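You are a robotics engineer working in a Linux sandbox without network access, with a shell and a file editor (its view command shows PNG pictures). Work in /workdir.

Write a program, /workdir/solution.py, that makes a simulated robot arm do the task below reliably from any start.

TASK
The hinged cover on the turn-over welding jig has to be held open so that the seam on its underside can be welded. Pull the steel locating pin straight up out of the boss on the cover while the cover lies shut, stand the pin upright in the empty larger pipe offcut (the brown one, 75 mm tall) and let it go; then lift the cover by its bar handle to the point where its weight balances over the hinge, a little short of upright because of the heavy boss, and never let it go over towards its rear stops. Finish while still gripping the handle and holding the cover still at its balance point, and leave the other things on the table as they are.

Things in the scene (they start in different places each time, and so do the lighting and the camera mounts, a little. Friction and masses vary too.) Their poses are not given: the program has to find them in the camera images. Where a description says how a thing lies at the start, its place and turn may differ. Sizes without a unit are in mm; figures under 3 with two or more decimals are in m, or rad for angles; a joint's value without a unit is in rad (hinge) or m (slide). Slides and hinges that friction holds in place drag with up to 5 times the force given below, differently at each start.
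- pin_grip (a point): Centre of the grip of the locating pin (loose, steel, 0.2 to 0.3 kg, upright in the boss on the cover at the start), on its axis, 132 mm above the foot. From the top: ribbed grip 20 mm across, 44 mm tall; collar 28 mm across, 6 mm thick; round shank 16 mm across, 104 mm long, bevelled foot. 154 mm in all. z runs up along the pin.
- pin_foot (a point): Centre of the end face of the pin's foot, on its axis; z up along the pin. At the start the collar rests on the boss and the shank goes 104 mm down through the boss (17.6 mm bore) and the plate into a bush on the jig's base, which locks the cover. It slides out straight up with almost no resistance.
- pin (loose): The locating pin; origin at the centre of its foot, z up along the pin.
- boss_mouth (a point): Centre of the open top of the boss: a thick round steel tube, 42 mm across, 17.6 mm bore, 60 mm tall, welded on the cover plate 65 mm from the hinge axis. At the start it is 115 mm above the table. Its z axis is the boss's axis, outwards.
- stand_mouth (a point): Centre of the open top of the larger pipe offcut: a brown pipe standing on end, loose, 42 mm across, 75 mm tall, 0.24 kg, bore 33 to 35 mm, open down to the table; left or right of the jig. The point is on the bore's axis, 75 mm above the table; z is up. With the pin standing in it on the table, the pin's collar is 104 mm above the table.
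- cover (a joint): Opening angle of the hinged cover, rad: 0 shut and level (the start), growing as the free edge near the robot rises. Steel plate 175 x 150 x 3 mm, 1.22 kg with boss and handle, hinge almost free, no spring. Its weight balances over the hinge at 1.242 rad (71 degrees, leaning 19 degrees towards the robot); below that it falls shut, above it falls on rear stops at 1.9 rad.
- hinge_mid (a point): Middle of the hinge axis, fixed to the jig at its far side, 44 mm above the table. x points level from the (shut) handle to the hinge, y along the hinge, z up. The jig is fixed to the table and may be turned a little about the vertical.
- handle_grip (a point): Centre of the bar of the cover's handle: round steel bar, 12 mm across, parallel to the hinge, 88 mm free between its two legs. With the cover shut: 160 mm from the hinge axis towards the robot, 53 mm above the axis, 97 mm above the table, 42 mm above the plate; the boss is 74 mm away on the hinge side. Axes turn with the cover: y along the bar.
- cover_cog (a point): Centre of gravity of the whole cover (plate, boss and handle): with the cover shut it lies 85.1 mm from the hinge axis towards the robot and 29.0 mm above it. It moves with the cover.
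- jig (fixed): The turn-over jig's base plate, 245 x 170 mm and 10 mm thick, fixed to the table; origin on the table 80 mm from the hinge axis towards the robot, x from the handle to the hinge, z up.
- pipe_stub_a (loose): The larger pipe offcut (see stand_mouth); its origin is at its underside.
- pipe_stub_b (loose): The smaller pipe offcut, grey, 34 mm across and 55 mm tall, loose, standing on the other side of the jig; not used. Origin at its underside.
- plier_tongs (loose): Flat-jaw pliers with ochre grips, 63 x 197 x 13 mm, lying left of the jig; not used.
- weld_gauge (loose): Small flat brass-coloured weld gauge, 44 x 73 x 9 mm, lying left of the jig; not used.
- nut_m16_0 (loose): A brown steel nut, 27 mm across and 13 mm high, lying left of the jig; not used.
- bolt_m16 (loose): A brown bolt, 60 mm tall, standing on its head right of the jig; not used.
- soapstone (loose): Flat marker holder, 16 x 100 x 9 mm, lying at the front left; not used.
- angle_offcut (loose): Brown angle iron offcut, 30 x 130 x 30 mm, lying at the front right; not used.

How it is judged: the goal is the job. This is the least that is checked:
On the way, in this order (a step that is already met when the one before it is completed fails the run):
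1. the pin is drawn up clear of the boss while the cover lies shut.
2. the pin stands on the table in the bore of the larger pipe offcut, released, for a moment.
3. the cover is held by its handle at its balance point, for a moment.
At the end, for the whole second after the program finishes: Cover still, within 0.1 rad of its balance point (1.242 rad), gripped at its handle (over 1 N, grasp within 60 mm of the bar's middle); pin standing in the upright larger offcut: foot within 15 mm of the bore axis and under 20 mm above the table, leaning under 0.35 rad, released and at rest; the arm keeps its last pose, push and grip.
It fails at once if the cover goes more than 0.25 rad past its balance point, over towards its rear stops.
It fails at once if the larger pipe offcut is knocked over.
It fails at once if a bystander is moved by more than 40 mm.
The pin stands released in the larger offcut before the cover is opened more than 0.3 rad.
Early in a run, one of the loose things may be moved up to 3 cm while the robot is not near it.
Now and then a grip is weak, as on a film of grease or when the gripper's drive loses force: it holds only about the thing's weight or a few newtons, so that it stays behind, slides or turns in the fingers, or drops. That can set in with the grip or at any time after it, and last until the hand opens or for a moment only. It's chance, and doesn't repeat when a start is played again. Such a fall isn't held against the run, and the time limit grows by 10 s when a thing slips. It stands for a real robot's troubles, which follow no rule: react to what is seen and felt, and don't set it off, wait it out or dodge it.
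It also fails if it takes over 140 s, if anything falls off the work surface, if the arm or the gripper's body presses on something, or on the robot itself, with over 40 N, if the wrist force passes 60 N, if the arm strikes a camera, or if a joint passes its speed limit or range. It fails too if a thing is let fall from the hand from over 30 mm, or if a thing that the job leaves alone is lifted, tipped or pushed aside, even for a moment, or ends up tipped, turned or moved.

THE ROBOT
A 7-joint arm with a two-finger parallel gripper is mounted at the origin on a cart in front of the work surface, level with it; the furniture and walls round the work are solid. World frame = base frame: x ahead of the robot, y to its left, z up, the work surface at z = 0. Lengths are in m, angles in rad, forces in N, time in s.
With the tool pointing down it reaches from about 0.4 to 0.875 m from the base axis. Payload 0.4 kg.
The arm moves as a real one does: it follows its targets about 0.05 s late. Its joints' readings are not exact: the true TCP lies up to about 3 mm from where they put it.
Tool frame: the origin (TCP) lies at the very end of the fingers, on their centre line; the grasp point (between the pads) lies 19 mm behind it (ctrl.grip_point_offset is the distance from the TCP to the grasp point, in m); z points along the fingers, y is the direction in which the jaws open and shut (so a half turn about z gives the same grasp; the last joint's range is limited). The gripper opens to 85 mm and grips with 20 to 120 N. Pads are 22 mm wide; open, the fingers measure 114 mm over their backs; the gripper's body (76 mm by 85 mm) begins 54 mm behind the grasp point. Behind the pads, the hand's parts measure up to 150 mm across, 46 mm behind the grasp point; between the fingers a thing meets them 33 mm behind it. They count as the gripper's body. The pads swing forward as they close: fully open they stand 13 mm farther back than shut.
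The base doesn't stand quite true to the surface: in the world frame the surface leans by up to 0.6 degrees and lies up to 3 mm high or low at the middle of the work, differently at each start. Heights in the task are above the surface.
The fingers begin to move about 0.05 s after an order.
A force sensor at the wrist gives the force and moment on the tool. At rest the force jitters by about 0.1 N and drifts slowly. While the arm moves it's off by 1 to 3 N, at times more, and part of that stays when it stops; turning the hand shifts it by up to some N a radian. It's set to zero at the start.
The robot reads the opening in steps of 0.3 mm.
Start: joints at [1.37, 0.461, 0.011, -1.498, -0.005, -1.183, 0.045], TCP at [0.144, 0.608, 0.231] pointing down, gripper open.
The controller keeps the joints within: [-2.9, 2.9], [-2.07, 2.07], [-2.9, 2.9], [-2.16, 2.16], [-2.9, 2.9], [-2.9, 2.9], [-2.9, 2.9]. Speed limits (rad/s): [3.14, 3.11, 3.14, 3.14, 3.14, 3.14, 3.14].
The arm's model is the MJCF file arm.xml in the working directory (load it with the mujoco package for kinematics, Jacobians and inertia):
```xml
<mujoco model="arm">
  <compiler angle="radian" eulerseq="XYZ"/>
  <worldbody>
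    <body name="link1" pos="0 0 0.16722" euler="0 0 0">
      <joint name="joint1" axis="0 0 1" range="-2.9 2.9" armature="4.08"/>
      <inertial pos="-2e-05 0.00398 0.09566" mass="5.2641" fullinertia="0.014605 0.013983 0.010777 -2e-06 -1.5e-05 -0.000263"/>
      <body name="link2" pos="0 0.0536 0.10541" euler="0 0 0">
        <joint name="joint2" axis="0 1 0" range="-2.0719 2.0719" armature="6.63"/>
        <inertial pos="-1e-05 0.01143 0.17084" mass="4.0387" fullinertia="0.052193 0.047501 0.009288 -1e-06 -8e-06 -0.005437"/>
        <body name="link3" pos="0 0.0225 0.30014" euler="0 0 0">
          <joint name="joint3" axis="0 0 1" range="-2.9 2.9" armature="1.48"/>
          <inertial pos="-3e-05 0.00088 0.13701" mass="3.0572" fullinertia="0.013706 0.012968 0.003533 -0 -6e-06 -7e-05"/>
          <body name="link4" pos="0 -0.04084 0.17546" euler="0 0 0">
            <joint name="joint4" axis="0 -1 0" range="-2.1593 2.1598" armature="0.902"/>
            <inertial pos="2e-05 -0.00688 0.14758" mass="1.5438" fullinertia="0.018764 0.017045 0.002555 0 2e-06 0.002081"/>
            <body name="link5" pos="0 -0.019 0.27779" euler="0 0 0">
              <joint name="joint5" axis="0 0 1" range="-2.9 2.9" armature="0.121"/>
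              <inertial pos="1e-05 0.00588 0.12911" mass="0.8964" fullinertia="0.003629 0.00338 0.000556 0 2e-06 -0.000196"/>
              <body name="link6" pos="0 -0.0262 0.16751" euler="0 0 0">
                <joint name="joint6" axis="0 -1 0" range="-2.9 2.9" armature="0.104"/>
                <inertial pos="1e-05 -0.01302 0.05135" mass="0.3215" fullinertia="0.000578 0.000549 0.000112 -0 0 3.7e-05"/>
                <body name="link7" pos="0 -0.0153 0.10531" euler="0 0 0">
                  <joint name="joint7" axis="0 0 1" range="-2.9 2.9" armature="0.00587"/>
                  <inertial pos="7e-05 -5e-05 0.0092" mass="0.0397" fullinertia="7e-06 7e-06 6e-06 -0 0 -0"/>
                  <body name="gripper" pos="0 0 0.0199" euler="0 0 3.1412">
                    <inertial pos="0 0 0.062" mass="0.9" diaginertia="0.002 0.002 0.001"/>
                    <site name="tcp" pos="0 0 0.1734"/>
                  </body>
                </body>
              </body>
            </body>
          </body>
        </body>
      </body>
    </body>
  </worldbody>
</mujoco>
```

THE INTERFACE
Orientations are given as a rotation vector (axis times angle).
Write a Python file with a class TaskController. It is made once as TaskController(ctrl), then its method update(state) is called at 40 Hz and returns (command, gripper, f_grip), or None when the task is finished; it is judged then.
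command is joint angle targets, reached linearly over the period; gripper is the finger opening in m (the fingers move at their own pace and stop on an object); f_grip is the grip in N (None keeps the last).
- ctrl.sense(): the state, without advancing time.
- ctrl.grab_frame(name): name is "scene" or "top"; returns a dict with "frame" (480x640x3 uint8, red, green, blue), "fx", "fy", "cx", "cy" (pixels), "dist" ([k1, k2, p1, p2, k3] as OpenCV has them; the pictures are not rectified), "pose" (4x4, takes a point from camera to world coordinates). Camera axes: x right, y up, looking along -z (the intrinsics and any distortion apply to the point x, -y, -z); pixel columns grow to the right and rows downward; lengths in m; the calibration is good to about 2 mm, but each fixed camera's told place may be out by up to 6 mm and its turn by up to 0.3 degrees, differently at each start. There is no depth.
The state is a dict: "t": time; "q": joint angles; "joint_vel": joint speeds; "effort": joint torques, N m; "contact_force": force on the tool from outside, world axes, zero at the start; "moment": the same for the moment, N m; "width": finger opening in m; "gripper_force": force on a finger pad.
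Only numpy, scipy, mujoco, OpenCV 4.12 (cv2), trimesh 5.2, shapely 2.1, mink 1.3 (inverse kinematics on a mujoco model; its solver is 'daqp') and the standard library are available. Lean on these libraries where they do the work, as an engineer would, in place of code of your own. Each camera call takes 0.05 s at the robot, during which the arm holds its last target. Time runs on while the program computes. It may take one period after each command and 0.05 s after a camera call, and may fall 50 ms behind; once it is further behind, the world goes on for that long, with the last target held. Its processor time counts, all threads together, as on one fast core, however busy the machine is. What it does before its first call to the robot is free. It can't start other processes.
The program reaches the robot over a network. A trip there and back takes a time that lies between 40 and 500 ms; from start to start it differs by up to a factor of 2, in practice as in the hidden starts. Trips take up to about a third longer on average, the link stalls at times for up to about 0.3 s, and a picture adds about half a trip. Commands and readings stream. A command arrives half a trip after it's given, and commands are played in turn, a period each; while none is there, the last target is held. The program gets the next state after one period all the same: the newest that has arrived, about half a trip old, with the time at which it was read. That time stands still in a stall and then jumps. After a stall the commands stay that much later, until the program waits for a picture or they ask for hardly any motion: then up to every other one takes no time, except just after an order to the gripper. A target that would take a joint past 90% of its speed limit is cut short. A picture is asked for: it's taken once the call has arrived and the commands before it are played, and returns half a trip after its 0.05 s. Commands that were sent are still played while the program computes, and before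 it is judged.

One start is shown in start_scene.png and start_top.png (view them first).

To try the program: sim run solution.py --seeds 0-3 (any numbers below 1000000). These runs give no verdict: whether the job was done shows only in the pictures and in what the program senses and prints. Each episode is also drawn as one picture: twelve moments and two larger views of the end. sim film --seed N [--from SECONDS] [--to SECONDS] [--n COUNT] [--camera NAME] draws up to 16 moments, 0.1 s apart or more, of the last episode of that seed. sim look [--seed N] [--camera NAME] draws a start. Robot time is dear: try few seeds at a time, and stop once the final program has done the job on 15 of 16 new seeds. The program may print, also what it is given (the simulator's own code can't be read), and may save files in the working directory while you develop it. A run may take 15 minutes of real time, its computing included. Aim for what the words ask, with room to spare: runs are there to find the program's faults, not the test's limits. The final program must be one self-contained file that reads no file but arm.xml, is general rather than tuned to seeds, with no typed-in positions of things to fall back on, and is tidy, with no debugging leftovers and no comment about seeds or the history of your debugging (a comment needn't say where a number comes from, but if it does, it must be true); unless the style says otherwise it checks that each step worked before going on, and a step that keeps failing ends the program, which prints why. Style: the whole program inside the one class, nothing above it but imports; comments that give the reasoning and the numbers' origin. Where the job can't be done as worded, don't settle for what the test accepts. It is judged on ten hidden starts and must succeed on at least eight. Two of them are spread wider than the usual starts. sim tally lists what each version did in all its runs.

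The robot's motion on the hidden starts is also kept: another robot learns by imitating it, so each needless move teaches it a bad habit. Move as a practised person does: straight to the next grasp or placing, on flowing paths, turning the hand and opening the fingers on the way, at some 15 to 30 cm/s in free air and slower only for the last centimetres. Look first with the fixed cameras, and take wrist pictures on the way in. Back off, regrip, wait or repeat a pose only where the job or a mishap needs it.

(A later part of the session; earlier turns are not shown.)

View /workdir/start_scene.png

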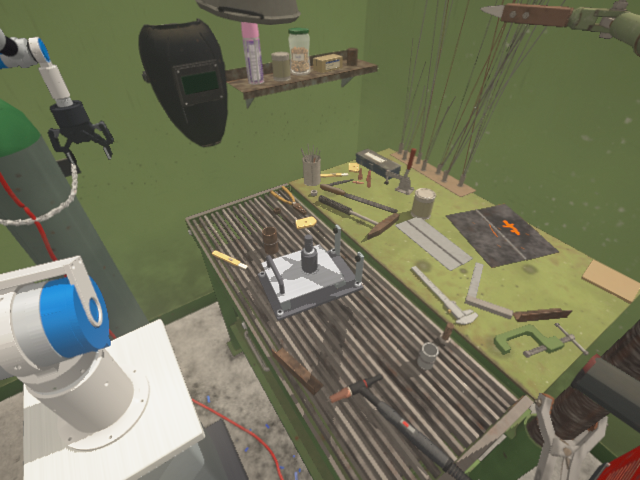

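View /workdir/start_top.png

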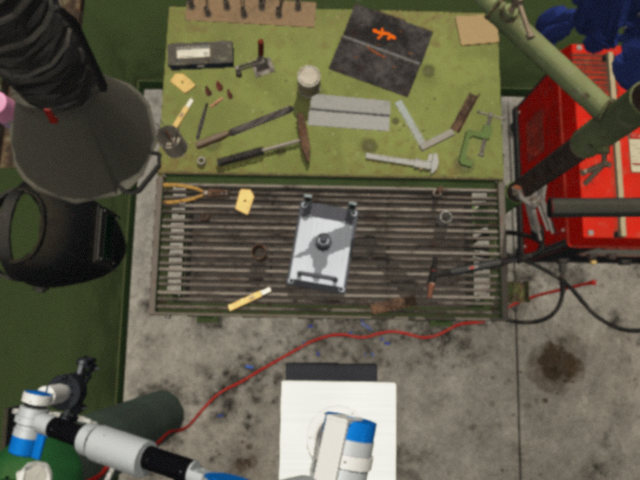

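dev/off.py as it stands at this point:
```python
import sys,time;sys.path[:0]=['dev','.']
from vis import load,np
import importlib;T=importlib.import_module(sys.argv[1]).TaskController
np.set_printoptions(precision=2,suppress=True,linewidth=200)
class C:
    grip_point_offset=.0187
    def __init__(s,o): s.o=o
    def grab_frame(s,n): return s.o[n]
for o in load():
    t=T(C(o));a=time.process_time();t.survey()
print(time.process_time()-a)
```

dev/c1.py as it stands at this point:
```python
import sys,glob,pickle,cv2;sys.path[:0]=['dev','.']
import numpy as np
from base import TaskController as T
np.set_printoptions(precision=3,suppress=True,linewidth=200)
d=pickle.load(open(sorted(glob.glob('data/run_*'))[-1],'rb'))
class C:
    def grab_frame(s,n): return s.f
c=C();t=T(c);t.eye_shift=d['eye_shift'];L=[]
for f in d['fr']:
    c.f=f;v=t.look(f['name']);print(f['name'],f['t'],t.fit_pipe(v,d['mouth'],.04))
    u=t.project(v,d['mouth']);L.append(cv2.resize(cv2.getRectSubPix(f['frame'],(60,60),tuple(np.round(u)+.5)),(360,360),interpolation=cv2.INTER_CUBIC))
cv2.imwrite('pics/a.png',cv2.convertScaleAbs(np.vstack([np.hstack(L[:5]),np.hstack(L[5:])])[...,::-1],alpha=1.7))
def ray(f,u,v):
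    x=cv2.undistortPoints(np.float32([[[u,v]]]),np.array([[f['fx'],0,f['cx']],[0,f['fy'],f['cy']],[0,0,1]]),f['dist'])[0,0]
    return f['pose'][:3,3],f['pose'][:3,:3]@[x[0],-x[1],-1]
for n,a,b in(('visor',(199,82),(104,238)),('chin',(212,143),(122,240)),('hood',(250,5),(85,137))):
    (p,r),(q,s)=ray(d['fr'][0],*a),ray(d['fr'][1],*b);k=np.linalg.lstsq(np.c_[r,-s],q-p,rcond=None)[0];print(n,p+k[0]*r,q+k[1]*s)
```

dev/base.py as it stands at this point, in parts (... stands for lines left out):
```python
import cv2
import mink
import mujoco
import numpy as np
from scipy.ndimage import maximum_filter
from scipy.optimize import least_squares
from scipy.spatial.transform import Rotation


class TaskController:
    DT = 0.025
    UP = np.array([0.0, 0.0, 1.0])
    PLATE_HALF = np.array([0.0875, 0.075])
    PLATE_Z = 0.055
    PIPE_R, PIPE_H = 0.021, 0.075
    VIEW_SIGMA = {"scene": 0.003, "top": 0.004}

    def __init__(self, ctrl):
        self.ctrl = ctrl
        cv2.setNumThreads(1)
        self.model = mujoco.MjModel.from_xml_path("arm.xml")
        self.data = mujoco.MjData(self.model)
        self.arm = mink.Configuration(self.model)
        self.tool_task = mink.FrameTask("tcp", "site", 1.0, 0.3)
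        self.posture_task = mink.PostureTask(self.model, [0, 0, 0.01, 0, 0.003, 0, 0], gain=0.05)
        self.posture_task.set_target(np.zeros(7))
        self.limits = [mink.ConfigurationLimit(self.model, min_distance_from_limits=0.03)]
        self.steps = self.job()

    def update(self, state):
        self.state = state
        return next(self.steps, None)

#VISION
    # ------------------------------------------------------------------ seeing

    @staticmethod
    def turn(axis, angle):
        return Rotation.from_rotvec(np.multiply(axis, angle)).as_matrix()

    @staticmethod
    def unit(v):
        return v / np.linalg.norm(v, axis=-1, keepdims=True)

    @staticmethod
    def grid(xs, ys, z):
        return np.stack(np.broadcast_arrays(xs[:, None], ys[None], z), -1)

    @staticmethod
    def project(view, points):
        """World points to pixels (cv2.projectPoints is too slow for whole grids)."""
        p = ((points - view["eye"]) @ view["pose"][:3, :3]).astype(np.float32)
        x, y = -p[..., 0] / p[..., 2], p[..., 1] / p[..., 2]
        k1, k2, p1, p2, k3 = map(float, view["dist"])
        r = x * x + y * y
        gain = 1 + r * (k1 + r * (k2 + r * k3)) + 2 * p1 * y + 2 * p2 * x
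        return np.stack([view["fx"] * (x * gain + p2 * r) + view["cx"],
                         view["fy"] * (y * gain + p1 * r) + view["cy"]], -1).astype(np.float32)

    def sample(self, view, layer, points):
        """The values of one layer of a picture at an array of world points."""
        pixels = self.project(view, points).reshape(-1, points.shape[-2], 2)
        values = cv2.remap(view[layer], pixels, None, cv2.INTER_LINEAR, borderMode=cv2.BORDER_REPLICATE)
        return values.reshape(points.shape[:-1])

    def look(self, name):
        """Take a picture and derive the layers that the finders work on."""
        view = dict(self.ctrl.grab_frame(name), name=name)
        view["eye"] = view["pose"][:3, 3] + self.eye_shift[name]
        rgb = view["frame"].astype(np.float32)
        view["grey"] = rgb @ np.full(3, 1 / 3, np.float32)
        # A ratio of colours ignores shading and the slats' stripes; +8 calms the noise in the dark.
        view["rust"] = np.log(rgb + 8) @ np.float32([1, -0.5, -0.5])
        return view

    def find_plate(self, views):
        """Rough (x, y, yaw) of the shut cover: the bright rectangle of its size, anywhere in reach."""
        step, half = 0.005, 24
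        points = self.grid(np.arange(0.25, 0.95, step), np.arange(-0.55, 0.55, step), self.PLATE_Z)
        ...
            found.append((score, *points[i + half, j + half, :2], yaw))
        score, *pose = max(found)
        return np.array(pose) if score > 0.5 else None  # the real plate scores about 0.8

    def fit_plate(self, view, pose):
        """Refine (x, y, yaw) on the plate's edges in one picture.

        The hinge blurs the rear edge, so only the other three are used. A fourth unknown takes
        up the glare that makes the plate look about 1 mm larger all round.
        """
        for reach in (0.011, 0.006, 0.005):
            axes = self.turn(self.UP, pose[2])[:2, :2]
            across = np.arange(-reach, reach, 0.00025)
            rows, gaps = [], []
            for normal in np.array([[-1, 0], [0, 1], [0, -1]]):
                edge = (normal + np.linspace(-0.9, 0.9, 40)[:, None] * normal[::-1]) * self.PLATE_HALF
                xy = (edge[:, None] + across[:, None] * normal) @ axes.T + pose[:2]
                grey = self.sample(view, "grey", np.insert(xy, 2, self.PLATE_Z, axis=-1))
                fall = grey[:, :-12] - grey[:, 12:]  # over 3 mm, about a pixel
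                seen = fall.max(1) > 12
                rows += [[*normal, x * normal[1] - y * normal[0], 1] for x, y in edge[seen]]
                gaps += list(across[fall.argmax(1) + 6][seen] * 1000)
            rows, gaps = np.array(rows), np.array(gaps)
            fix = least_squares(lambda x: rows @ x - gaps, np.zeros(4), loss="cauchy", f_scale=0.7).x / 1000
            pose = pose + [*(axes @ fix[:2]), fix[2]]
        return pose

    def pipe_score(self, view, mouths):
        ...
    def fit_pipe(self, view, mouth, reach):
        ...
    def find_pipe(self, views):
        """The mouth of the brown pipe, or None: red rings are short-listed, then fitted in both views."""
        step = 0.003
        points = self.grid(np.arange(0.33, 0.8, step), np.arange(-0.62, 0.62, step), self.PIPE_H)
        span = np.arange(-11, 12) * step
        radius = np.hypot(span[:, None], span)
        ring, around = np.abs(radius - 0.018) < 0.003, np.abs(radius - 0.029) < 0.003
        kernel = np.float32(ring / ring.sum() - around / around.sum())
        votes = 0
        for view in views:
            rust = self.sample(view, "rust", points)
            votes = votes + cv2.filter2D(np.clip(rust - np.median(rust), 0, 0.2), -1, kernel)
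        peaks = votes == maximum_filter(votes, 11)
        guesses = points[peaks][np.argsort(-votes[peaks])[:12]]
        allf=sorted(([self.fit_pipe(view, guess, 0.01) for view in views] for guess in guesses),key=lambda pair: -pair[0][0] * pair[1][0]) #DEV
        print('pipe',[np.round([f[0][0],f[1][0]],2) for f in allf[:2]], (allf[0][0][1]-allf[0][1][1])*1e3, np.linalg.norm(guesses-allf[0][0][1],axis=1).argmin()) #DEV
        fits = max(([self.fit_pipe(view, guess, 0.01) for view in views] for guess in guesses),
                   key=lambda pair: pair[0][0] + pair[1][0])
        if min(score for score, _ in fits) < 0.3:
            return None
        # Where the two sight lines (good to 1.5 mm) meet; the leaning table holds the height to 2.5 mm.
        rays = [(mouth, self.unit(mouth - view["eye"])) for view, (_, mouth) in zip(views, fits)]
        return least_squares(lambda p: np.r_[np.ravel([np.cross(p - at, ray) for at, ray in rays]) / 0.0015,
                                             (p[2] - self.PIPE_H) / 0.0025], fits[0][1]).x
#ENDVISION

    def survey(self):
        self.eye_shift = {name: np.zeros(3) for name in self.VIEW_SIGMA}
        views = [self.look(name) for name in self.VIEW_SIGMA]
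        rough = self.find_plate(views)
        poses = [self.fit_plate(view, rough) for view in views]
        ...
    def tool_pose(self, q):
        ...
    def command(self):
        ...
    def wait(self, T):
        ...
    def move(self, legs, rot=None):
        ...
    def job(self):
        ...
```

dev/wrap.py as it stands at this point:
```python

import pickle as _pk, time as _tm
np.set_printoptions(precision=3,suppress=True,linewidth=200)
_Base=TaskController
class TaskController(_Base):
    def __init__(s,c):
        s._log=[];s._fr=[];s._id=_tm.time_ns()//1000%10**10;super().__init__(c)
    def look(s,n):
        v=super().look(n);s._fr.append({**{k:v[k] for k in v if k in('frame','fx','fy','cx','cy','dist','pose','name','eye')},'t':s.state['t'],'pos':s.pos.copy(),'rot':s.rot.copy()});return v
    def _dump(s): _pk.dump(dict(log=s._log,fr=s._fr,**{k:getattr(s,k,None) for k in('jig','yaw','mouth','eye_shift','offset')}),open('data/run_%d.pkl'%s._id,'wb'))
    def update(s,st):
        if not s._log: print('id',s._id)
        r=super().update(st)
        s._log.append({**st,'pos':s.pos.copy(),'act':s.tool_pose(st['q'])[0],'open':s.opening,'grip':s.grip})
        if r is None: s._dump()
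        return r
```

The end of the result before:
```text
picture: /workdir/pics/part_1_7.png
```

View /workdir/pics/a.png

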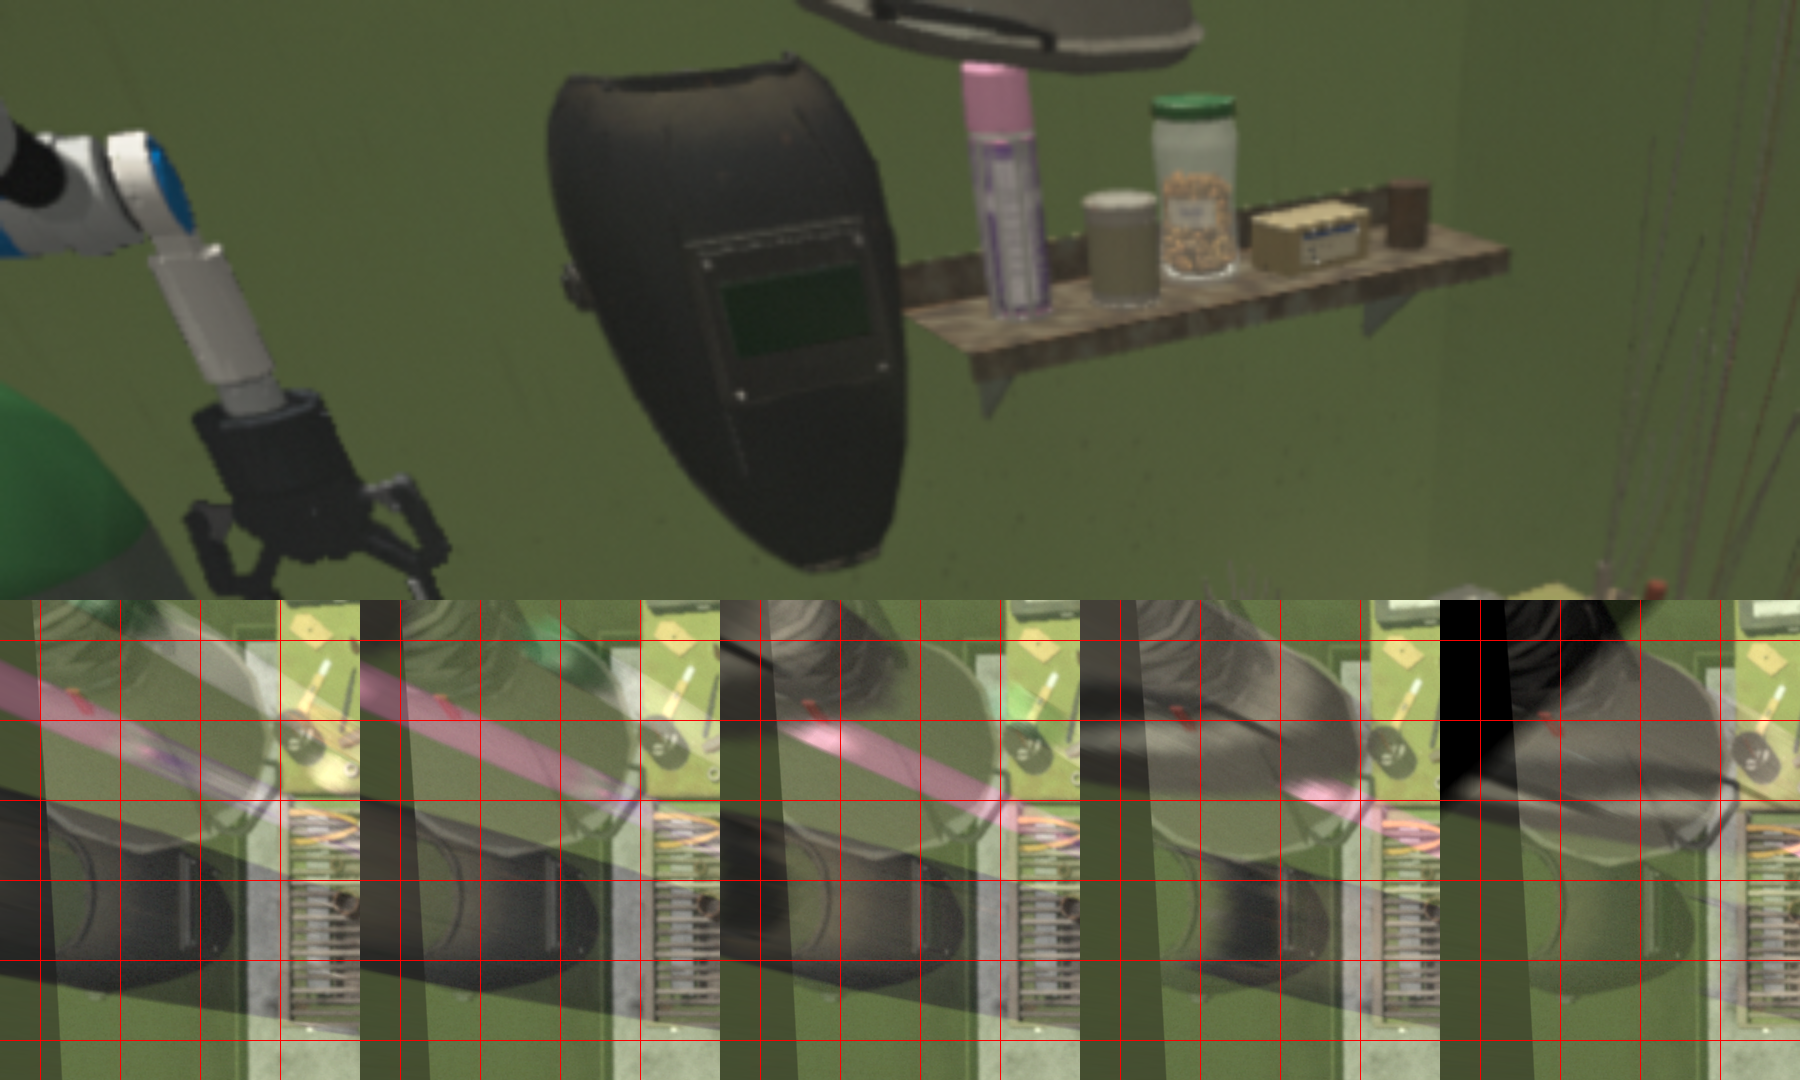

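```bash
cd /workdir; cat > dev/c3.py <<'E'
import sys;sys.path[:0]=['dev','.']
import numpy as np,mujoco
from base import TaskController as T
np.set_printoptions(precision=3,suppress=True,linewidth=200)
t=T(None);t.opening=t.grip=0
for P in([.53,.41,.117],[.48,.44,.117],[.53,.41,.22],[.5,-.42,.117],[.40,0,.075],[.43,.1,.075]):
 for s in(0,.4,.7,1.):
  t.arm.update(np.array([.6,.46,0,-1.5,0,-1.18,-1]));t.posture_task.set_cost(np.array([0,0,.02,0,0,0,0]));t.posture_task.set_target(np.array([0,0,s,0,0,0,0.]))
  t.pos=np.array(P);t.rot=t.turn(t.UP,np.pi/2)@np.diag([-1.,1,-1])
  for _ in range(100):q=t.command()[0]
  p=t.tool_pose(q)[0];R=t.data.xmat[5].reshape(3,3);w=t.data.xpos[6]
  print(P,s,q,'err',np.linalg.norm(p-P).round(4),'motor',w+R@[0,.085,0],'elbow',t.data.xpos[4])
print(t.tool_pose(np.array([1.37,.461,.011,-1.498,0,-1.183,.045])))
E
python dev/c3.py; sed -i "s/print('pipe',/print('pipe',allf[1][0][1],allf[1][1][1],/" dev/base.py; python dev/off.py base | grep pipe | cut -c1-120; python - <<'E'
import pickle,glob,numpy as np
d=pickle.load(open(sorted(glob.glob('data/run_*'))[-1],'rb'))
for l in d['log'][::150]:print(l['q'].round(2))
E
```

```text
[0.53, 0.41, 0.117] 0 [-2.04  -2.042  0.67  -1.649 -0.947  2.392 -1.608] err 0.0001 motor [0.526 0.31  0.416] elbow [0.236 0.368 0.079]
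[0.53, 0.41, 0.117] 0.4 [-2.039 -2.042  0.671 -1.649 -0.948  2.391 -1.608] err 0.0 motor [0.526 0.31  0.416] elbow [0.236 0.368 0.079]
[0.53, 0.41, 0.117] 0.7 [-2.018 -2.033  0.7   -1.655 -0.98   2.374 -1.627] err 0.0 motor [0.524 0.31  0.416] elbow [0.23  0.375 0.084]
[0.53, 0.41, 0.117] 1.0 [-1.819 -1.891  1.    -1.704 -1.274  2.153 -1.768] err 0.0 motor [0.51  0.312 0.416] elbow [0.166 0.435 0.155]
[0.48, 0.44, 0.117] 0 [-1.699 -0.448  2.87  -2.103 -0.582 -0.417 -2.87 ] err 0.0457 motor [0.236 0.385 0.321] elbow [0.14  0.18  0.706]
[0.48, 0.44, 0.117] 0.4 [-1.699 -0.448  2.87  -2.103 -0.582 -0.417 -2.87 ] err 0.0457 motor [0.236 0.385 0.321] elbow [0.14  0.18  0.706]
[0.48, 0.44, 0.117] 0.7 [-1.699 -0.448  2.87  -2.103 -0.582 -0.417 -2.87 ] err 0.0457 motor [0.236 0.385 0.321] elbow [0.14  0.18  0.706]
[0.48, 0.44, 0.117] 1.0 [-1.699 -0.448  2.87  -2.103 -0.582 -0.417 -2.87 ] err 0.0457 motor [0.236 0.385 0.321] elbow [0.14  0.18  0.706]
[0.53, 0.41, 0.22] 0 [-1.735 -0.289  2.87  -2.061 -0.618 -0.599 -2.87 ] err 0.0609 motor [0.253 0.376 0.396] elbow [0.134 0.104 0.732]
[0.53, 0.41, 0.22] 0.4 [-1.735 -0.289  2.87  -2.061 -0.618 -0.599 -2.87 ] err 0.0609 motor [0.253 0.376 0.396] elbow [0.134 0.104 0.732]
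[0.53, 0.41, 0.22] 0.7 [-1.735 -0.289  2.87  -2.061 -0.618 -0.599 -2.87 ] err 0.0609 motor [0.253 0.376 0.396] elbow [0.134 0.104 0.732]
[0.53, 0.41, 0.22] 1.0 [-1.735 -0.289  2.87  -2.061 -0.618 -0.599 -2.87 ] err 0.0609 motor [0.253 0.376 0.396] elbow [0.134 0.104 0.732]
[0.5, -0.42, 0.117] 0 [ 2.348 -2.042 -0.266 -1.524 -2.699 -2.563  1.278] err 0.0 motor [ 0.529 -0.324  0.416] elbow [ 0.268 -0.324  0.047]
[0.5, -0.42, 0.117] 0.4 [ 2.348 -2.042 -0.265 -1.523 -2.7   -2.564  1.277] err 0.0001 motor [ 0.529 -0.324  0.416] elbow [ 0.268 -0.324  0.047]
[0.5, -0.42, 0.117] 0.7 [ 2.349 -2.042 -0.265 -1.523 -2.701 -2.564  1.277] err 0.0002 motor [ 0.529 -0.324  0.416] elbow [ 0.268 -0.324  0.047]
[0.5, -0.42, 0.117] 1.0 [ 2.349 -2.042 -0.264 -1.523 -2.702 -2.564  1.276] err 0.0002 motor [ 0.529 -0.324  0.416] elbow [ 0.268 -0.324  0.047]
[0.4, 0, 0.075] 0 [-2.347 -2.042  0.96  -2.129 -1.678  2.374 -2.87 ] err 0.0697 motor [ 0.429 -0.023  0.412] elbow [0.345 0.277 0.087]
[0.4, 0, 0.075] 0.4 [-2.346 -2.042  0.96  -2.129 -1.678  2.374 -2.87 ] err 0.0696 motor [ 0.429 -0.023  0.412] elbow [0.345 0.277 0.087]
[0.4, 0, 0.075] 0.7 [-2.346 -2.042  0.96  -2.129 -1.678  2.374 -2.87 ] err 0.0696 motor [ 0.429 -0.023  0.412] elbow [0.345 0.277 0.087]
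[0.4, 0, 0.075] 1.0 [-2.346 -2.042  0.961 -2.129 -1.678  2.374 -2.87 ] err 0.0696 motor [ 0.429 -0.023  0.412] elbow [0.345 0.277 0.087]
[0.43, 0.1, 0.075] 0 [-0.472  2.042  2.59  -2.129 -1.13  -2.733 -2.87 ] err 0.0516 motor [0.399 0.121 0.433] elbow [ 0.419 -0.09   0.038]
[0.43, 0.1, 0.075] 0.4 [-0.472  2.042  2.59  -2.129 -1.13  -2.733 -2.87 ] err 0.0516 motor [0.399 0.121 0.433] elbow [ 0.419 -0.09   0.038]
[0.43, 0.1, 0.075] 0.7 [-0.472  2.042  2.59  -2.129 -1.13  -2.733 -2.87 ] err 0.0516 motor [0.399 0.121 0.433] elbow [ 0.419 -0.09   0.038]
[0.43, 0.1, 0.075] 1.0 [-0.472  2.042  2.59  -2.129 -1.13  -2.733 -2.87 ] err 0.0516 motor [0.399 0.121 0.433] elbow [ 0.419 -0.09   0.038]
(array([0.143, 0.608, 0.231]), array([[ 0.233,  0.972, -0.005],
       [ 0.972, -0.233,  0.001],
       [-0.001, -0.005, -1.   ]]))
pipe [ 0.73 -0.62  0.07] [ 0.71 -0.63  0.07] [array([0.66, 0.58], dtype=float32), array([0.34, 0.43], dtype=float32)] [-
pipe [ 0.69 -0.63  0.07] [ 0.68 -0.62  0.07] [array([0.81, 0.61], dtype=float32), array([0.25, 0.34], dtype=float32)] [-
pipe [ 0.7  -0.63  0.07] [ 0.73 -0.63  0.07] [array([0.86, 0.66], dtype=float32), array([0.34, 0.51], dtype=float32)] [-
pipe [ 0.72 -0.62  0.07] [ 0.71 -0.63  0.07] [array([0.83, 0.54], dtype=float32), array([0.3 , 0.42], dtype=float32)] [ 
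pipe [0.67 0.41 0.07] [0.66 0.41 0.07] [array([0.8 , 0.59], dtype=float32), array([0.18, 0.4 ], dtype=float32)] [1.  1.5
pipe [ 0.68 -0.62  0.07] [ 0.68 -0.62  0.07] [array([0.59, 0.64], dtype=float32), array([0.3 , 0.45], dtype=float32)] [-
pipe [ 0.72 -0.62  0.07] [ 0.72 -0.63  0.07] [array([0.83, 0.54], dtype=float32), array([0.3 , 0.39], dtype=float32)] [ 
pipe [ 0.69 -0.62  0.07] [ 0.69 -0.63  0.07] [array([0.57, 0.61], dtype=float32), array([0.28, 0.36], dtype=float32)] [3
pipe [ 0.72 -0.63  0.07] [ 0.7  -0.61  0.07] [array([0.84, 0.68], dtype=float32), array([0.28, 0.47], dtype=float32)] [2
pipe [ 0.69 -0.61  0.07] [ 0.7  -0.6   0.07] [array([0.87, 0.55], dtype=float32), array([0.26, 0.51], dtype=float32)] [-
pipe [ 0.7  -0.62  0.07] [ 0.7  -0.63  0.07] [array([0.55, 0.6 ], dtype=float32), array([0.37, 0.5 ], dtype=float32)] [-
pipe [ 0.72 -0.62  0.07] [ 0.72 -0.62  0.07] [array([0.51, 0.5 ], dtype=float32), array([0.37, 0.44], dtype=float32)] [1
pipe [ 0.72 -0.62  0.07] [ 0.72 -0.63  0.07] [array([0.63, 0.6 ], dtype=float32), array([0.35, 0.35], dtype=float32)] [0
pipe [ 0.72 -0.62  0.07] [ 0.71 -0.63  0.07] [array([0.48, 0.61], dtype=float32), array([0.22, 0.43], dtype=float32)] [ 
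pipe [ 0.74 -0.62  0.07] [ 0.72 -0.62  0.07] [array([0.49, 0.62], dtype=float32), array([0.37, 0.42], dtype=float32)] [0
pipe [ 0.71 -0.63  0.07] [ 0.71 -0.63  0.07] [array([0.38, 0.53], dtype=float32), array([0.36, 0.43], dtype=float32)] [1
[ 1.37  0.46  0.01 -1.5  -0.01 -1.18  0.04]
[ 0.12  0.48 -0.   -1.68  0.   -0.98  1.83]
[ 0.12  0.51  0.   -1.69 -0.   -0.94  1.83]
[ 0.12  0.51  0.   -1.69 -0.   -0.94  1.83]
[ 0.34  0.38  0.   -1.56  0.   -1.2   2.05]
[ 0.69  0.66 -0.   -1.46  0.   -1.03  2.4 ]
[ 0.36  0.34  0.   -1.81  0.   -0.99  2.07]
[ 0.17  0.43 -0.   -1.98 -0.   -0.73  1.88]
[ 0.1   0.55 -0.   -1.46  0.   -1.14  1.81]
```

```bash
cd /workdir; cat > dev/mk.py <<'E'
src=open('dev/base.py').read()
vis=src[src.index('#VISION')+8:src.index('#ENDVISION')]
vis=''.join(l for l in vis.splitlines(True) if '#DEV' not in l)
vis=vis.replace('''self.grid(np.arange(0.33, 0.8, step), np.arange(-0.62, 0.62, step), self.PIPE_H)''','self.table_grid(step, self.PIPE_H)')
vis=vis.replace('''    @staticmethod
    def project''','''    def table_grid(self, step, z):
        return self.grid(np.arange(*self.TABLE_X, step), np.arange(*self.TABLE_Y, step), z)

    @staticmethod
    def project''')
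vis=vis.replace('''        The hinge blurs the rear edge, so only the other three are used. A fourth unknown takes
        up the glare that makes the plate look about 1 mm larger all round.
''','''        Glare makes the plate look 1 mm larger all round, and the hinge adds 1.3 mm at the rear
        (both measured in pictures). The robust loss sheds edges hidden by the handle or the boss.
''')
vis=vis.replace("[[-1, 0], [0, 1], [0, -1]]","[[1, 0], [-1, 0], [0, 1], [0, -1]]")
vis=vis.replace("                xy = (edge","                edge += normal * (0.0023 if normal[0] > 0 else 0.001)\n                xy = (edge")
vis=vis.replace("y * normal[0], 1]","y * normal[0]]").replace("np.zeros(4), loss","np.zeros(3), loss")
vis=vis.replace("""                seen = fall.max(1) > 12
""","""                # The outermost strong fall is the plate's own edge; one further in is the handle's.
                fall *= maximum_filter(fall, (1, 17)) == fall
                strong = fall > np.maximum(0.4 * fall.max(1, keepdims=True), 12)
                seen = strong.any(1)
""").replace("across[fall.argmax(1) + 6]","across[strong.cumsum(1).argmax(1) + 6]")
head='''import cv2
import mink
import mujoco
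import numpy as np
from scipy.ndimage import maximum_filter
from scipy.optimize import least_squares
from scipy.signal import convolve
from scipy.spatial.transform import Rotation


class TaskController:
    """Draw the locating pin, stand it in the brown pipe, then hold the cover at its balance point.

    The cameras' told poses are several mm out, but the place of one thing relative to another is
    good to about 2 mm. So the jig is found by sight and corrected by feel when the fingers close on
    the pin, and the pipe and the handle are then reached relative to it.

    The job is a generator that yields one command a period. Sizes are from the task's description
    unless a comment says otherwise.
    """

    DT = 0.025
    UP = np.array([0.0, 0.0, 1.0])
    TRIES = 4

    # The jig, in its own axes (x from the handle to the hinge), from the table under the hinge.
    PLATE_HALF = np.array([0.0875, 0.075])
    PLATE_Z = 0.055
    HINGE = np.array([0.0, 0.0, 0.044])
    SEATED_FOOT = np.array([-0.065, 0.0, 0.011])  # the boss's mouth at 115 mm less the 104 mm shank
    BAR = np.array([-0.160, 0.0, 0.053])  # from the hinge axis
    BALANCE = 1.242

    PIN_LENGTH, SHANK, PIN_GRIP_D, BAR_D = 0.154, 0.104, 0.020, 0.012
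    PIPE_R, PIPE_H = 0.021, 0.075
    HOLD = 0.117  # finger tips over the pin's foot: 7 mm clear of the collar, for errors in height

    # Where things are looked for: the extent of the slatted table in the top picture.
    TABLE_X, TABLE_Y = (0.35, 0.76), (-0.48, 0.52)
    # Share of each camera in the 5 mm (rms) by which they disagree; the top one is further away.
    VIEW_SIGMA = {"scene": 0.003, "top": 0.004}

    # 25 N carries the 3 N pin and the handle's 6 N with ease, and still lets the bar turn in the pads.
    GRIP = 25.0
    OPEN = 0.056  # 18 mm to spare on each side of the pin
    FAST, NEAR, SLOW, FEEL = 0.28, 0.15, 0.07, 0.012  # m/s: free air, close by, last cm, seeking contact

    class GiveUp(Exception):
        """A step failed for good; the text says why."""

    def __init__(self, ctrl):
        self.ctrl = ctrl
        cv2.setNumThreads(1)
        self.model = mujoco.MjModel.from_xml_path("arm.xml")
        self.data = mujoco.MjData(self.model)
        self.arm = mink.Configuration(self.model)
        self.tool_task = mink.FrameTask("tcp", "site", position_cost=1.0, orientation_cost=0.3)
        # The spare seventh freedom is settled by giving joint 3, the elbow's swivel, a target.
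        self.swivel_task = mink.PostureTask(self.model, cost=[0, 0, 0.02, 0, 0, 0, 0])
        self.limits = [mink.ConfigurationLimit(self.model, min_distance_from_limits=0.03),
                       mink.VelocityLimit(self.model, {f"joint{i}": 2.0 for i in range(1, 8)})]
        self.opening, self.grip = self.OPEN, self.GRIP
        self.steps = self.job()

    def update(self, state):
        self.state = state
        try:
            return next(self.steps, None)
        except self.GiveUp as reason:
            print(f"Stopped: {reason}")
            return None

'''
open('solution.py','w').write(head+open('dev/job.txt').read()+'\n'+vis)
E
cat > dev/job.txt <<'E'
    # ------------------------------------------------------------------ the job

    def job(self):
        self.arm.update(self.state["q"])
        self.pos, self.rot = self.home = self.tool_pose(self.state["q"])
        self.swivel = self.state["q"][2]
        self.survey()
        yield from self.move_pin()
        yield from self.open_cover()
        print("Done: the pin stands in the pipe and the cover is held at its balance point.")

    def survey(self):
        """Find the jig and the pipe while the arm is still out of the picture."""
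        for _ in range(self.TRIES):
            self.eye_shift = {name: np.zeros(3) for name in self.VIEW_SIGMA}
            views = [self.look(name) for name in self.VIEW_SIGMA]
            rough = self.find_plate(views)
            if rough is None:
                continue
            poses = [self.fit_plate(view, rough) for view in views]
            pose = np.average(poses, axis=0, weights=[s ** -2 for s in self.VIEW_SIGMA.values()])
            # Shift each camera so that both see the jig in the same place.
            for view, own in zip(views, poses):
                self.eye_shift[view["name"]] = np.r_[(pose - own)[:2], 0]
                view["eye"] = view["eye"] + self.eye_shift[view["name"]]
            self.yaw = pose[2]
            self.jig_axes = self.turn(self.UP, self.yaw)
            self.jig = np.r_[pose[:2], 0] + self.jig_axes[:, 0] * self.PLATE_HALF[0]
            self.mouth = self.find_pipe(views)
            if self.mouth is not None:
                break
        else:
            raise self.GiveUp("the jig or the brown pipe can't be found in the pictures")
        self.first = {view["name"]: view for view in views}
        self.scene_bias = self.fit_pipe(self.first["scene"], self.mouth, 0.006)[1] - self.mouth
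        self.offset = np.zeros(3)  # where the arm feels a thing, less where the cameras see it
        # One hand pose serves throughout: pointing down, jaws across the hinge. Of its two half
        # turns, take the one near the start unless joint 7 would run out of range at the pipe.
        sign = 1 if np.arctan2(self.mouth[1], self.mouth[0]) - self.yaw - np.pi / 2 > -2.75 else -1
        self.down = self.jig_axes @ np.array([[0, sign, 0], [sign, 0, 0], [0, 0, -1.0]])

    def track_pipe(self, view):
        """Follow the pipe in a new scene picture, since it may have been moved by up to 3 cm."""
        score, mouth = self.fit_pipe(view, self.mouth + self.scene_bias, 0.04)
        if score > 0.25:
            self.mouth = mouth - self.scene_bias
        return score > 0.25

    def move_pin(self):
        for _ in range(self.TRIES):
            if (yield from self.grip_seated_pin()) and (yield from self.carry_pin()) and (yield from self.stand_pin()):
                return
            print("lost pin", self.state["t"])
            self.look("scene")
            self.opening = self.OPEN
            yield from self.glide([(self.home[0], self.FAST)], swivel=0)
            self.look("scene"), self.look("top")
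        raise self.GiveUp("the pin could not be stood in the pipe")

    def grip_seated_pin(self):
        seen = self.jig + self.jig_axes @ self.SEATED_FOOT + self.HOLD * self.UP
        yield from self.reach(seen + self.offset, self.down, 0.07)
        self.opening = 0.0
        yield self.command()
        self.track_pipe(self.look("scene"))  # while the fingers close
        if not (yield from self.close_on(self.PIN_GRIP_D)):
            return False
        self.offset = self.felt_offset(seen)
        return True

    def carry_pin(self):
        """Draw the pin straight up, and take it across in the same sweep to hang over the pipe."""
        seat = self.jig + self.jig_axes @ self.SEATED_FOOT + self.HOLD * self.UP + self.offset
        # 35 mm more than the shank's length: the foot clears the boss even if the pin has slid.
        clear = seat + (self.SHANK + 0.035) * self.UP
        hover = self.mouth + self.offset + (self.HOLD + 0.03) * self.UP
        past = clear + 0.04 * self.unit((hover - clear) * [1, 1, 0])
        self.foot = self.down.T @ -self.UP * self.HOLD  # in the tool's axes
        return (yield from self.glide([(seat + 0.003 * self.UP, 0.03), (clear, self.NEAR), (past, self.FAST),
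                                       (hover, self.FAST)], swivel=self.swivel_for(hover), stop=self.hand_empty))

    def stand_pin(self):
        """Aim the pin by a fresh picture, lower it until it touches the table, and let go."""
        for _ in range(self.TRIES):
            view = self.look("scene")
            if not self.track_pipe(view):
                continue
            yield self.command()
            if self.hand_empty():
                return False
            entry = self.mouth + self.offset - self.rot @ self.foot
            floor = entry - self.PIPE_H * self.UP
            hanging = self.state["contact_force"][2]

            def touched():  # 4 N is more than the sensor's error in motion
                return self.state["contact_force"][2] > hanging + 4 or self.hand_empty()

            yield from self.glide([(entry + 0.018 * self.UP, self.SLOW), (entry - 0.008 * self.UP, self.SLOW),
                                   (floor + 0.006 * self.UP, 0.11), (floor - 0.02 * self.UP, self.FEEL)],
                                  stop=touched, brake=0.05)
            if self.hand_empty():
                return False
            height = self.tool_pose(self.state["q"])[0][2]
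            if touched() and height < floor[2] + self.PIPE_H / 2:
                # The target has run on past the touch during the link's delay: take that back.
                yield from self.glide([(np.r_[floor[:2], height], self.SLOW)], blend=0.1)
                yield from self.let_go()
                return True
            print("The pin did not land on the table in the bore; aiming again.")
            yield from self.glide([(entry + 0.03 * self.UP, self.NEAR)], blend=0.15)
        raise self.GiveUp("the pin can't be brought into the pipe's bore")

    def open_cover(self):
        """Grip the handle, swing the cover up to its balance point and hold it there."""
        bar = self.jig + self.HINGE + self.jig_axes @ self.BAR
        # Nearer than 0.46 m the elbow would fold to its limit: lean the 0.3 m long hand outwards.
        rot = self.turn(self.jig_axes[:, 1], max(0.46 - np.hypot(*bar[:2]), 0) / 0.3) @ self.down
        seen = bar + 0.022 * rot[:, 2]  # a little deep in the pads, as the bar rolls towards the tips
        for _ in range(self.TRIES):
            yield from self.reach(seen + self.offset, rot, 0.065)
            if (yield from self.close_on(self.BAR_D)):
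                self.offset = self.felt_offset(seen)
                if (yield from self.swing_cover(seen + self.offset)):
                    return
            print("The handle is not in the fingers; gripping it again.")
            yield from self.let_go()
        raise self.GiveUp("the handle can't be held")

    def swing_cover(self, start):
        """Lead the bar round the hinge, the hand keeping its turn; False if the bar is lost."""
        duration, settle, give = 2.4, 0.7, 0.0
        off_centre = self.pos - start
        for t in np.arange(self.DT, duration + settle, self.DT):
            if self.hand_empty():
                return False
            angle = self.BALANCE * (1 - np.cos(np.pi * min(t / duration, 1))) / 2
            spoke = self.jig_axes @ self.turn([0, 1, 0], angle) @ self.BAR
            # Force along the spoke only strains the hinge, so yield to it along the pads. The gain is
            # low enough for the arm's stiffness (4 N/mm, measured) behind the link's delay.
            strain = self.state["contact_force"] @ self.unit(spoke)
            if t < duration:
                give += 0.00025 * np.clip(strain, -30, 30) * self.unit(spoke)[2] * self.DT
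            rolled = 0.004 * min(angle, 0.8)  # while loaded, the bar (6 mm radius) rolls down the pads
            self.pos = (start + spoke - self.jig_axes @ self.BAR + (give + rolled) * self.UP
                        + off_centre * max(1 - t / 0.3, 0))
            yield self.command()
        return not self.hand_empty()

    # ------------------------------------------------------------------ gripping

    def hand_empty(self):
        return self.state["width"] < self.BAR_D / 2

    def close_on(self, diameter):
        """Close the fingers; True once they have stopped on a thing of about this size."""
        self.opening = 0.0
        width, since = self.state["width"], self.state["t"]
        for _ in range(round(3 / self.DT)):
            yield self.command()
            if abs(self.state["width"] - width) > 0.0005:
                width, since = self.state["width"], self.state["t"]
            elif width < diameter + 0.005 and self.state["t"] - since > 0.1:
                return not self.hand_empty()
        return False

    def let_go(self):
        self.opening = self.OPEN
        for _ in range(round(3 / self.DT)):
            yield self.command()
            if self.state["width"] > self.PIN_GRIP_D + 0.003:
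                return
        raise self.GiveUp("the fingers don't open")

    def felt_offset(self, seen):
        """Closing on a fixed thing drags the hand onto it: where it is along the jaws, less `seen`.

        The joints show most of it; the fingers give a further 0.3 mm a newton (measured).
        """
        jaws = self.jig_axes[:, 0]
        felt = self.tool_pose(self.state["q"])[0] + 0.0003 * self.state["contact_force"]
        return jaws * ((felt - seen) @ jaws)

    # ------------------------------------------------------------------ moving

    def tool_pose(self, q):
        self.data.qpos[:] = q
        mujoco.mj_kinematics(self.model, self.data)
        site = self.data.site("tcp")
        return site.xpos.copy(), site.xmat.reshape(3, 3).copy()

    @staticmethod
    def swivel_for(pos):
        """Far to the left, swing the elbow so that the wrist's motor turns away from the helmet there."""
        return np.interp(pos[1], [0.33, 0.43], [0.0, 0.9])

    def solve(self, arm, pos, rot, swivel, dt):
        """Move a configuration towards a tool pose, as far as the joints can go in dt."""
        self.tool_task.set_target(mink.SE3.from_rotation_and_translation(mink.SO3.from_matrix(rot), pos))
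        self.swivel_task.set_target(np.full(7, swivel))
        for _ in range(2):
            speed = mink.solve_ik(arm, [self.tool_task, self.swivel_task], dt / 2, "daqp", 1e-5, limits=self.limits)
            arm.integrate_inplace(speed, dt / 2)
        return arm.q.copy()

    def command(self):
        return self.solve(self.arm, self.pos, self.rot, self.swivel, self.DT), self.opening, self.grip

    def glide(self, legs, rot=None, swivel=None, stop=None, blend=0.45, brake=0.25):
        """Run through (point, speed) legs on one flowing path; False if `stop` cut it short.

        The straight legs are smoothed over `blend` seconds, which rounds the corners and eases the
        start and the end. The hand and the elbow turn during the longest leg.
        """
        start_rot = self.rot
        spin = Rotation.from_matrix((start_rot if rot is None else rot) @ start_rot.T).as_rotvec()
        turns = np.array([[0, 0, 0, self.swivel], [*spin, self.swivel if swivel is None else swivel]])
        points = np.array([self.pos] + [point for point, _ in legs])
        lengths = np.linalg.norm(np.diff(points, axis=0), axis=1)
        knots = np.hstack([points, turns[(np.arange(len(points)) > lengths.argmax()).astype(int)]])
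        angles = np.linalg.norm(np.diff(knots[:, 3:], axis=0), axis=1)
        times = np.r_[0, np.cumsum(np.maximum(lengths / [speed for _, speed in legs], angles / 0.9))]  # rad/s
        ticks = np.arange(-blend, times[-1] + blend + self.DT, self.DT)
        path = np.column_stack([np.interp(ticks, times, column) for column in knots.T])
        window = np.hanning(round(blend / self.DT) + 2)[1:-1, None]
        path = convolve(path, window / window.sum(), "valid", "direct")
        index, rate, braking = 0.0, 1.0, False
        while index < len(path) - 1 and rate > 0:
            braking = braking or (stop is not None and stop())
            if braking:
                rate = max(rate - self.DT / brake, 0)
            index += rate
            knot = np.array([np.interp(index, np.arange(len(path)), column) for column in path.T])
            self.pos, self.rot, self.swivel = knot[:3], self.turn(knot[3:6], 1) @ start_rot, knot[6]
            yield self.command()
        return not braking

    def reach(self, goal, rot, height):
        """Come down on a grasp from `height` above it, first rising clear of a pin just let go."""
        self.opening = self.OPEN
        legs = [(goal + height * self.UP, self.FAST), (goal + 0.02 * self.UP, self.NEAR), (goal, self.SLOW)]
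        if self.pos[2] < self.PIN_LENGTH + 0.02:
            legs.insert(0, (np.r_[self.pos[:2], self.PIN_LENGTH + 0.025], self.NEAR))
        yield from self.glide(legs, rot, self.swivel_for(goal))
E
python dev/mk.py
cat > dev/wrap.py <<'E'

import pickle as _pk, time as _tm
np.set_printoptions(precision=1,suppress=True,linewidth=200)
_Base=TaskController
class TaskController(_Base):
    def __init__(s,c):
        s._log=[];s._fr=[];s._id=_tm.time_ns()//1000%10**10;super().__init__(c)
    def look(s,n):
        v=super().look(n)
        if hasattr(s,'pos'): s._fr.append({**{k:v[k] for k in v if k in('frame','fx','fy','cx','cy','dist','pose','name','eye')},'t':s.state['t'],'pos':s.pos.copy(),'rot':s.rot.copy(),'offset':getattr(s,'offset',None),'foot':getattr(s,'foot',None)})
        return v
    def survey(s):
        super().survey();print('jig',s.jig*1e3,round(s.yaw,3),'cam',s.eye_shift['top']*1e3,'mouth',s.mouth*1e3,'bias',s.scene_bias*1e3)
    def track_pipe(s,v):
        m=s.mouth;r=super().track_pipe(v);print('%.1f track'%s.state['t'],r,(s.mouth-m)*1e3,'%.2f'%s.pipe_score(v,(s.mouth+s.scene_bias)[None])[0]);return r
    def felt_offset(s,p):
        r=super().felt_offset(p);print('%.1f felt'%s.state['t'],r*1e3,'F',s.state['contact_force'],'w %.1f g %.0f'%(s.state['width']*1e3,s.state['gripper_force']));return r
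    def let_go(s,*a):
        print('%.1f letgo'%s.state['t'],'dz %.1f'%((s.pos[2]-s.mouth[2]+.075-s.HOLD)*1e3),s.state['contact_force']);return super().let_go(*a)
    def _dump(s):
        _pk.dump(dict(log=s._log,fr=s._fr,**{k:getattr(s,k,None) for k in('jig','yaw','mouth','eye_shift','offset')}),open('data/run_%d.pkl'%s._id,'wb'))
        F=np.array([np.linalg.norm(l['contact_force']) for l in s._log]);T=np.array([l['t'] for l in s._log]).astype(int)
        print('Fmax/s',[int(F[T==k].max()) if (T==k).any() else 0 for k in range(T.max()+1)])
        l=s._log[-1];r=s.jig_axes.T@(l['act']-.022*s.rot[:,2]-s.jig-s.offset)
        print('end angle %.3f'%(1.2509+np.arcsin(np.clip(r[0]/.1685,-1,1))),l['contact_force'],'w %.1f g %.1f'%(l['width']*1e3,l['gripper_force']))
    def update(s,st):
        if not s._log: print('id',s._id)
        r=super().update(st)
        s._log.append({**st,'pos':s.pos.copy(),'act':s.tool_pose(st['q'])[0],'open':s.opening,'grip':s.grip})
        if r is None: s._dump()
        return r
E
cat solution.py dev/wrap.py > dev/t.py; python dev/off.py t
cat > dev/c3.py <<'E'
import sys;sys.path[:0]=['dev','.']
import numpy as np,mujoco
from solution import TaskController as T
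np.set_printoptions(precision=3,suppress=True,linewidth=200)
t=T(None)
for P in([.53,.41,.117],[.48,.44,.117],[.53,.41,.22],[.5,-.42,.117]):
 for s in(0,.5,.9):
  t.arm.update(np.array([.6,.46,0,-1.5,0,-1.18,-1]));t.swivel=s
  t.pos=np.array(P);t.rot=np.array([[0,1,0],[1,0,0],[0,0,-1.]])
  for _ in range(200):q=t.command()[0]
  p=t.tool_pose(q)[0];R=t.data.xmat[5].reshape(3,3);w=t.data.xpos[6]
  print(P,s,q,'err',np.linalg.norm(p-P).round(4),'motor',w+R@[0,.085,0],w+R@[0,.085,-.06],'elbow',t.data.xpos[4])
E
python dev/c3.py
```

```text
jig [646.56  73.83   0.  ] 0.222 cam [ 4.52 -6.15  0.  ] mouth [535.73 234.98  74.46] bias [-0.5 -0.5  0. ]
jig [653.85 -46.03   0.  ] -0.248 cam [-1.63  2.05  0.  ] mouth [ 549.85 -329.03   73.45] bias [ 0.5 -1.5  0. ]
jig [635.13 -38.35   0.  ] -0.204 cam [-6.42  0.77  0.  ] mouth [ 611.1  -362.21   74.87] bias [-0.5  0.   0. ]
jig [660.72  27.07   0.  ] -0.108 cam [ 1.27 -0.42  0.  ] mouth [ 634.15 -293.61   75.01] bias [ 1.5 -1.   0. ]
jig [616.86 -90.83   0.  ] 0.042 cam [-1.46  2.98  0.  ] mouth [ 580.65 -287.57   75.72] bias [0.5 0.5 0. ]
jig [662.57 -12.46   0.  ] -0.21 cam [3.07 1.58 0.  ] mouth [501.13 250.48  75.39] bias [-1.  1.  0.]
jig [652.97 -21.62   0.  ] -0.062 cam [1.29 5.2  0.  ] mouth [ 613.77 -311.25   74.4 ] bias [ 0. -1.  0.]
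jig [652.45  37.28   0.  ] -0.138 cam [-4.12 -0.05  0.  ] mouth [534.02 408.28  77.06] bias [2.  1.5 0. ]
jig [595.11 136.48   0.  ] 0.144 cam [3.09 0.42 0.  ] mouth [ 578.54 -401.65   76.42] bias [1.5 0.5 0. ]
jig [674.2  -9.9   0. ] 0.137 cam [2.91 2.95 0.  ] mouth [ 576.18 -231.06   70.25] bias [-6. -1.  0.]
jig [620.9  -21.41   0.  ] -0.231 cam [ 1.35 -2.26  0.  ] mouth [498.46 319.84  73.86] bias [-0.5 -1.   0. ]
jig [670.03 -44.39   0.  ] -0.18 cam [2.46 1.46 0.  ] mouth [570.81 323.87  77.86] bias [1.  2.5 0. ]
jig [665.15  34.37   0.  ] -0.122 cam [-4.69 -0.01  0.  ] mouth [535.71 415.97  75.67] bias [0.5 0.5 0. ]
jig [635.96  41.51   0.  ] -0.161 cam [-0.4  -3.79  0.  ] mouth [498.74 269.68  73.66] bias [ 0. -1.  0.]
jig [659.69   4.13   0.  ] 0.183 cam [ 0.5  -0.42  0.  ] mouth [544.63 285.    75.26] bias [0. 0. 0.]
jig [652.37  17.67   0.  ] -0.228 cam [ 0.22 -6.    0.  ] mouth [601.99 256.4   75.86] bias [0.5 0.  0. ]
0.1085955300000001
[0.53, 0.41, 0.117] 0 [ 0.696  0.657  0.    -1.466 -0.    -1.019 -0.874] err 0.0 motor [0.466 0.487 0.416] [0.426 0.454 0.447] elbow [0.2   0.213 0.649]
[0.53, 0.41, 0.117] 0.5 [ 0.351  0.617  0.5   -1.578 -0.329 -1.032 -0.627] err 0.0 motor [0.449 0.469 0.416] [0.419 0.427 0.446] elbow [0.259 0.138 0.649]
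[0.53, 0.41, 0.117] 0.9 [ 0.08   0.67   0.9   -1.656 -0.576 -1.103 -0.426] err 0.0 motor [0.439 0.451 0.416] [0.417 0.403 0.443] elbow [0.315 0.076 0.626]
[0.48, 0.44, 0.117] 0 [ 0.781  0.623 -0.    -1.525  0.    -0.993 -0.79 ] err 0.0 motor [0.409 0.511 0.416] [0.374 0.476 0.448] elbow [0.172 0.22  0.659]
[0.48, 0.44, 0.117] 0.5 [ 0.426  0.582  0.5   -1.635 -0.317 -1.006 -0.542] err 0.0 motor [0.394 0.492 0.416] [0.368 0.448 0.448] elbow [0.236 0.151 0.659]
[0.48, 0.44, 0.117] 0.9 [ 0.147  0.633  0.9   -1.713 -0.555 -1.072 -0.341] err 0.0 motor [0.385 0.474 0.416] [0.368 0.424 0.444] elbow [0.296 0.095 0.637]
[0.53, 0.41, 0.22] 0 [ 0.696  0.561  0.    -1.37   0.    -1.211 -0.874] err 0.0 motor [0.466 0.487 0.519] [0.423 0.451 0.54 ] elbow [0.171 0.189 0.675]
[0.53, 0.41, 0.22] 0.5 [ 0.355  0.514  0.5   -1.475 -0.254 -1.217 -0.682] err 0.0 motor [0.452 0.473 0.519] [0.417 0.43  0.539] elbow [0.221 0.125 0.677]
[0.53, 0.41, 0.22] 0.9 [ 0.084  0.547  0.9   -1.55  -0.442 -1.26  -0.521] err 0.0 motor [0.443 0.46  0.519] [0.415 0.41  0.537] elbow [0.269 0.074 0.662]
[0.5, -0.42, 0.117] 0 [-0.66   0.627  0.    -1.519  0.    -0.996 -2.23 ] err 0.0 motor [ 0.561 -0.341  0.416] [ 0.522 -0.31   0.448] elbow [ 0.242 -0.143  0.658]
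[0.5, -0.42, 0.117] 0.5 [-1.014  0.586  0.5   -1.63  -0.319 -1.008 -1.983] err 0.0 motor [ 0.54  -0.328  0.416] [ 0.494 -0.308  0.448] elbow [ 0.182 -0.216  0.658]
[0.5, -0.42, 0.117] 0.9 [-1.292  0.636  0.9   -1.707 -0.558 -1.075 -1.782] err 0.0 motor [ 0.521 -0.322  0.416] [ 0.469 -0.311  0.444] elbow [ 0.134 -0.282  0.636]
```

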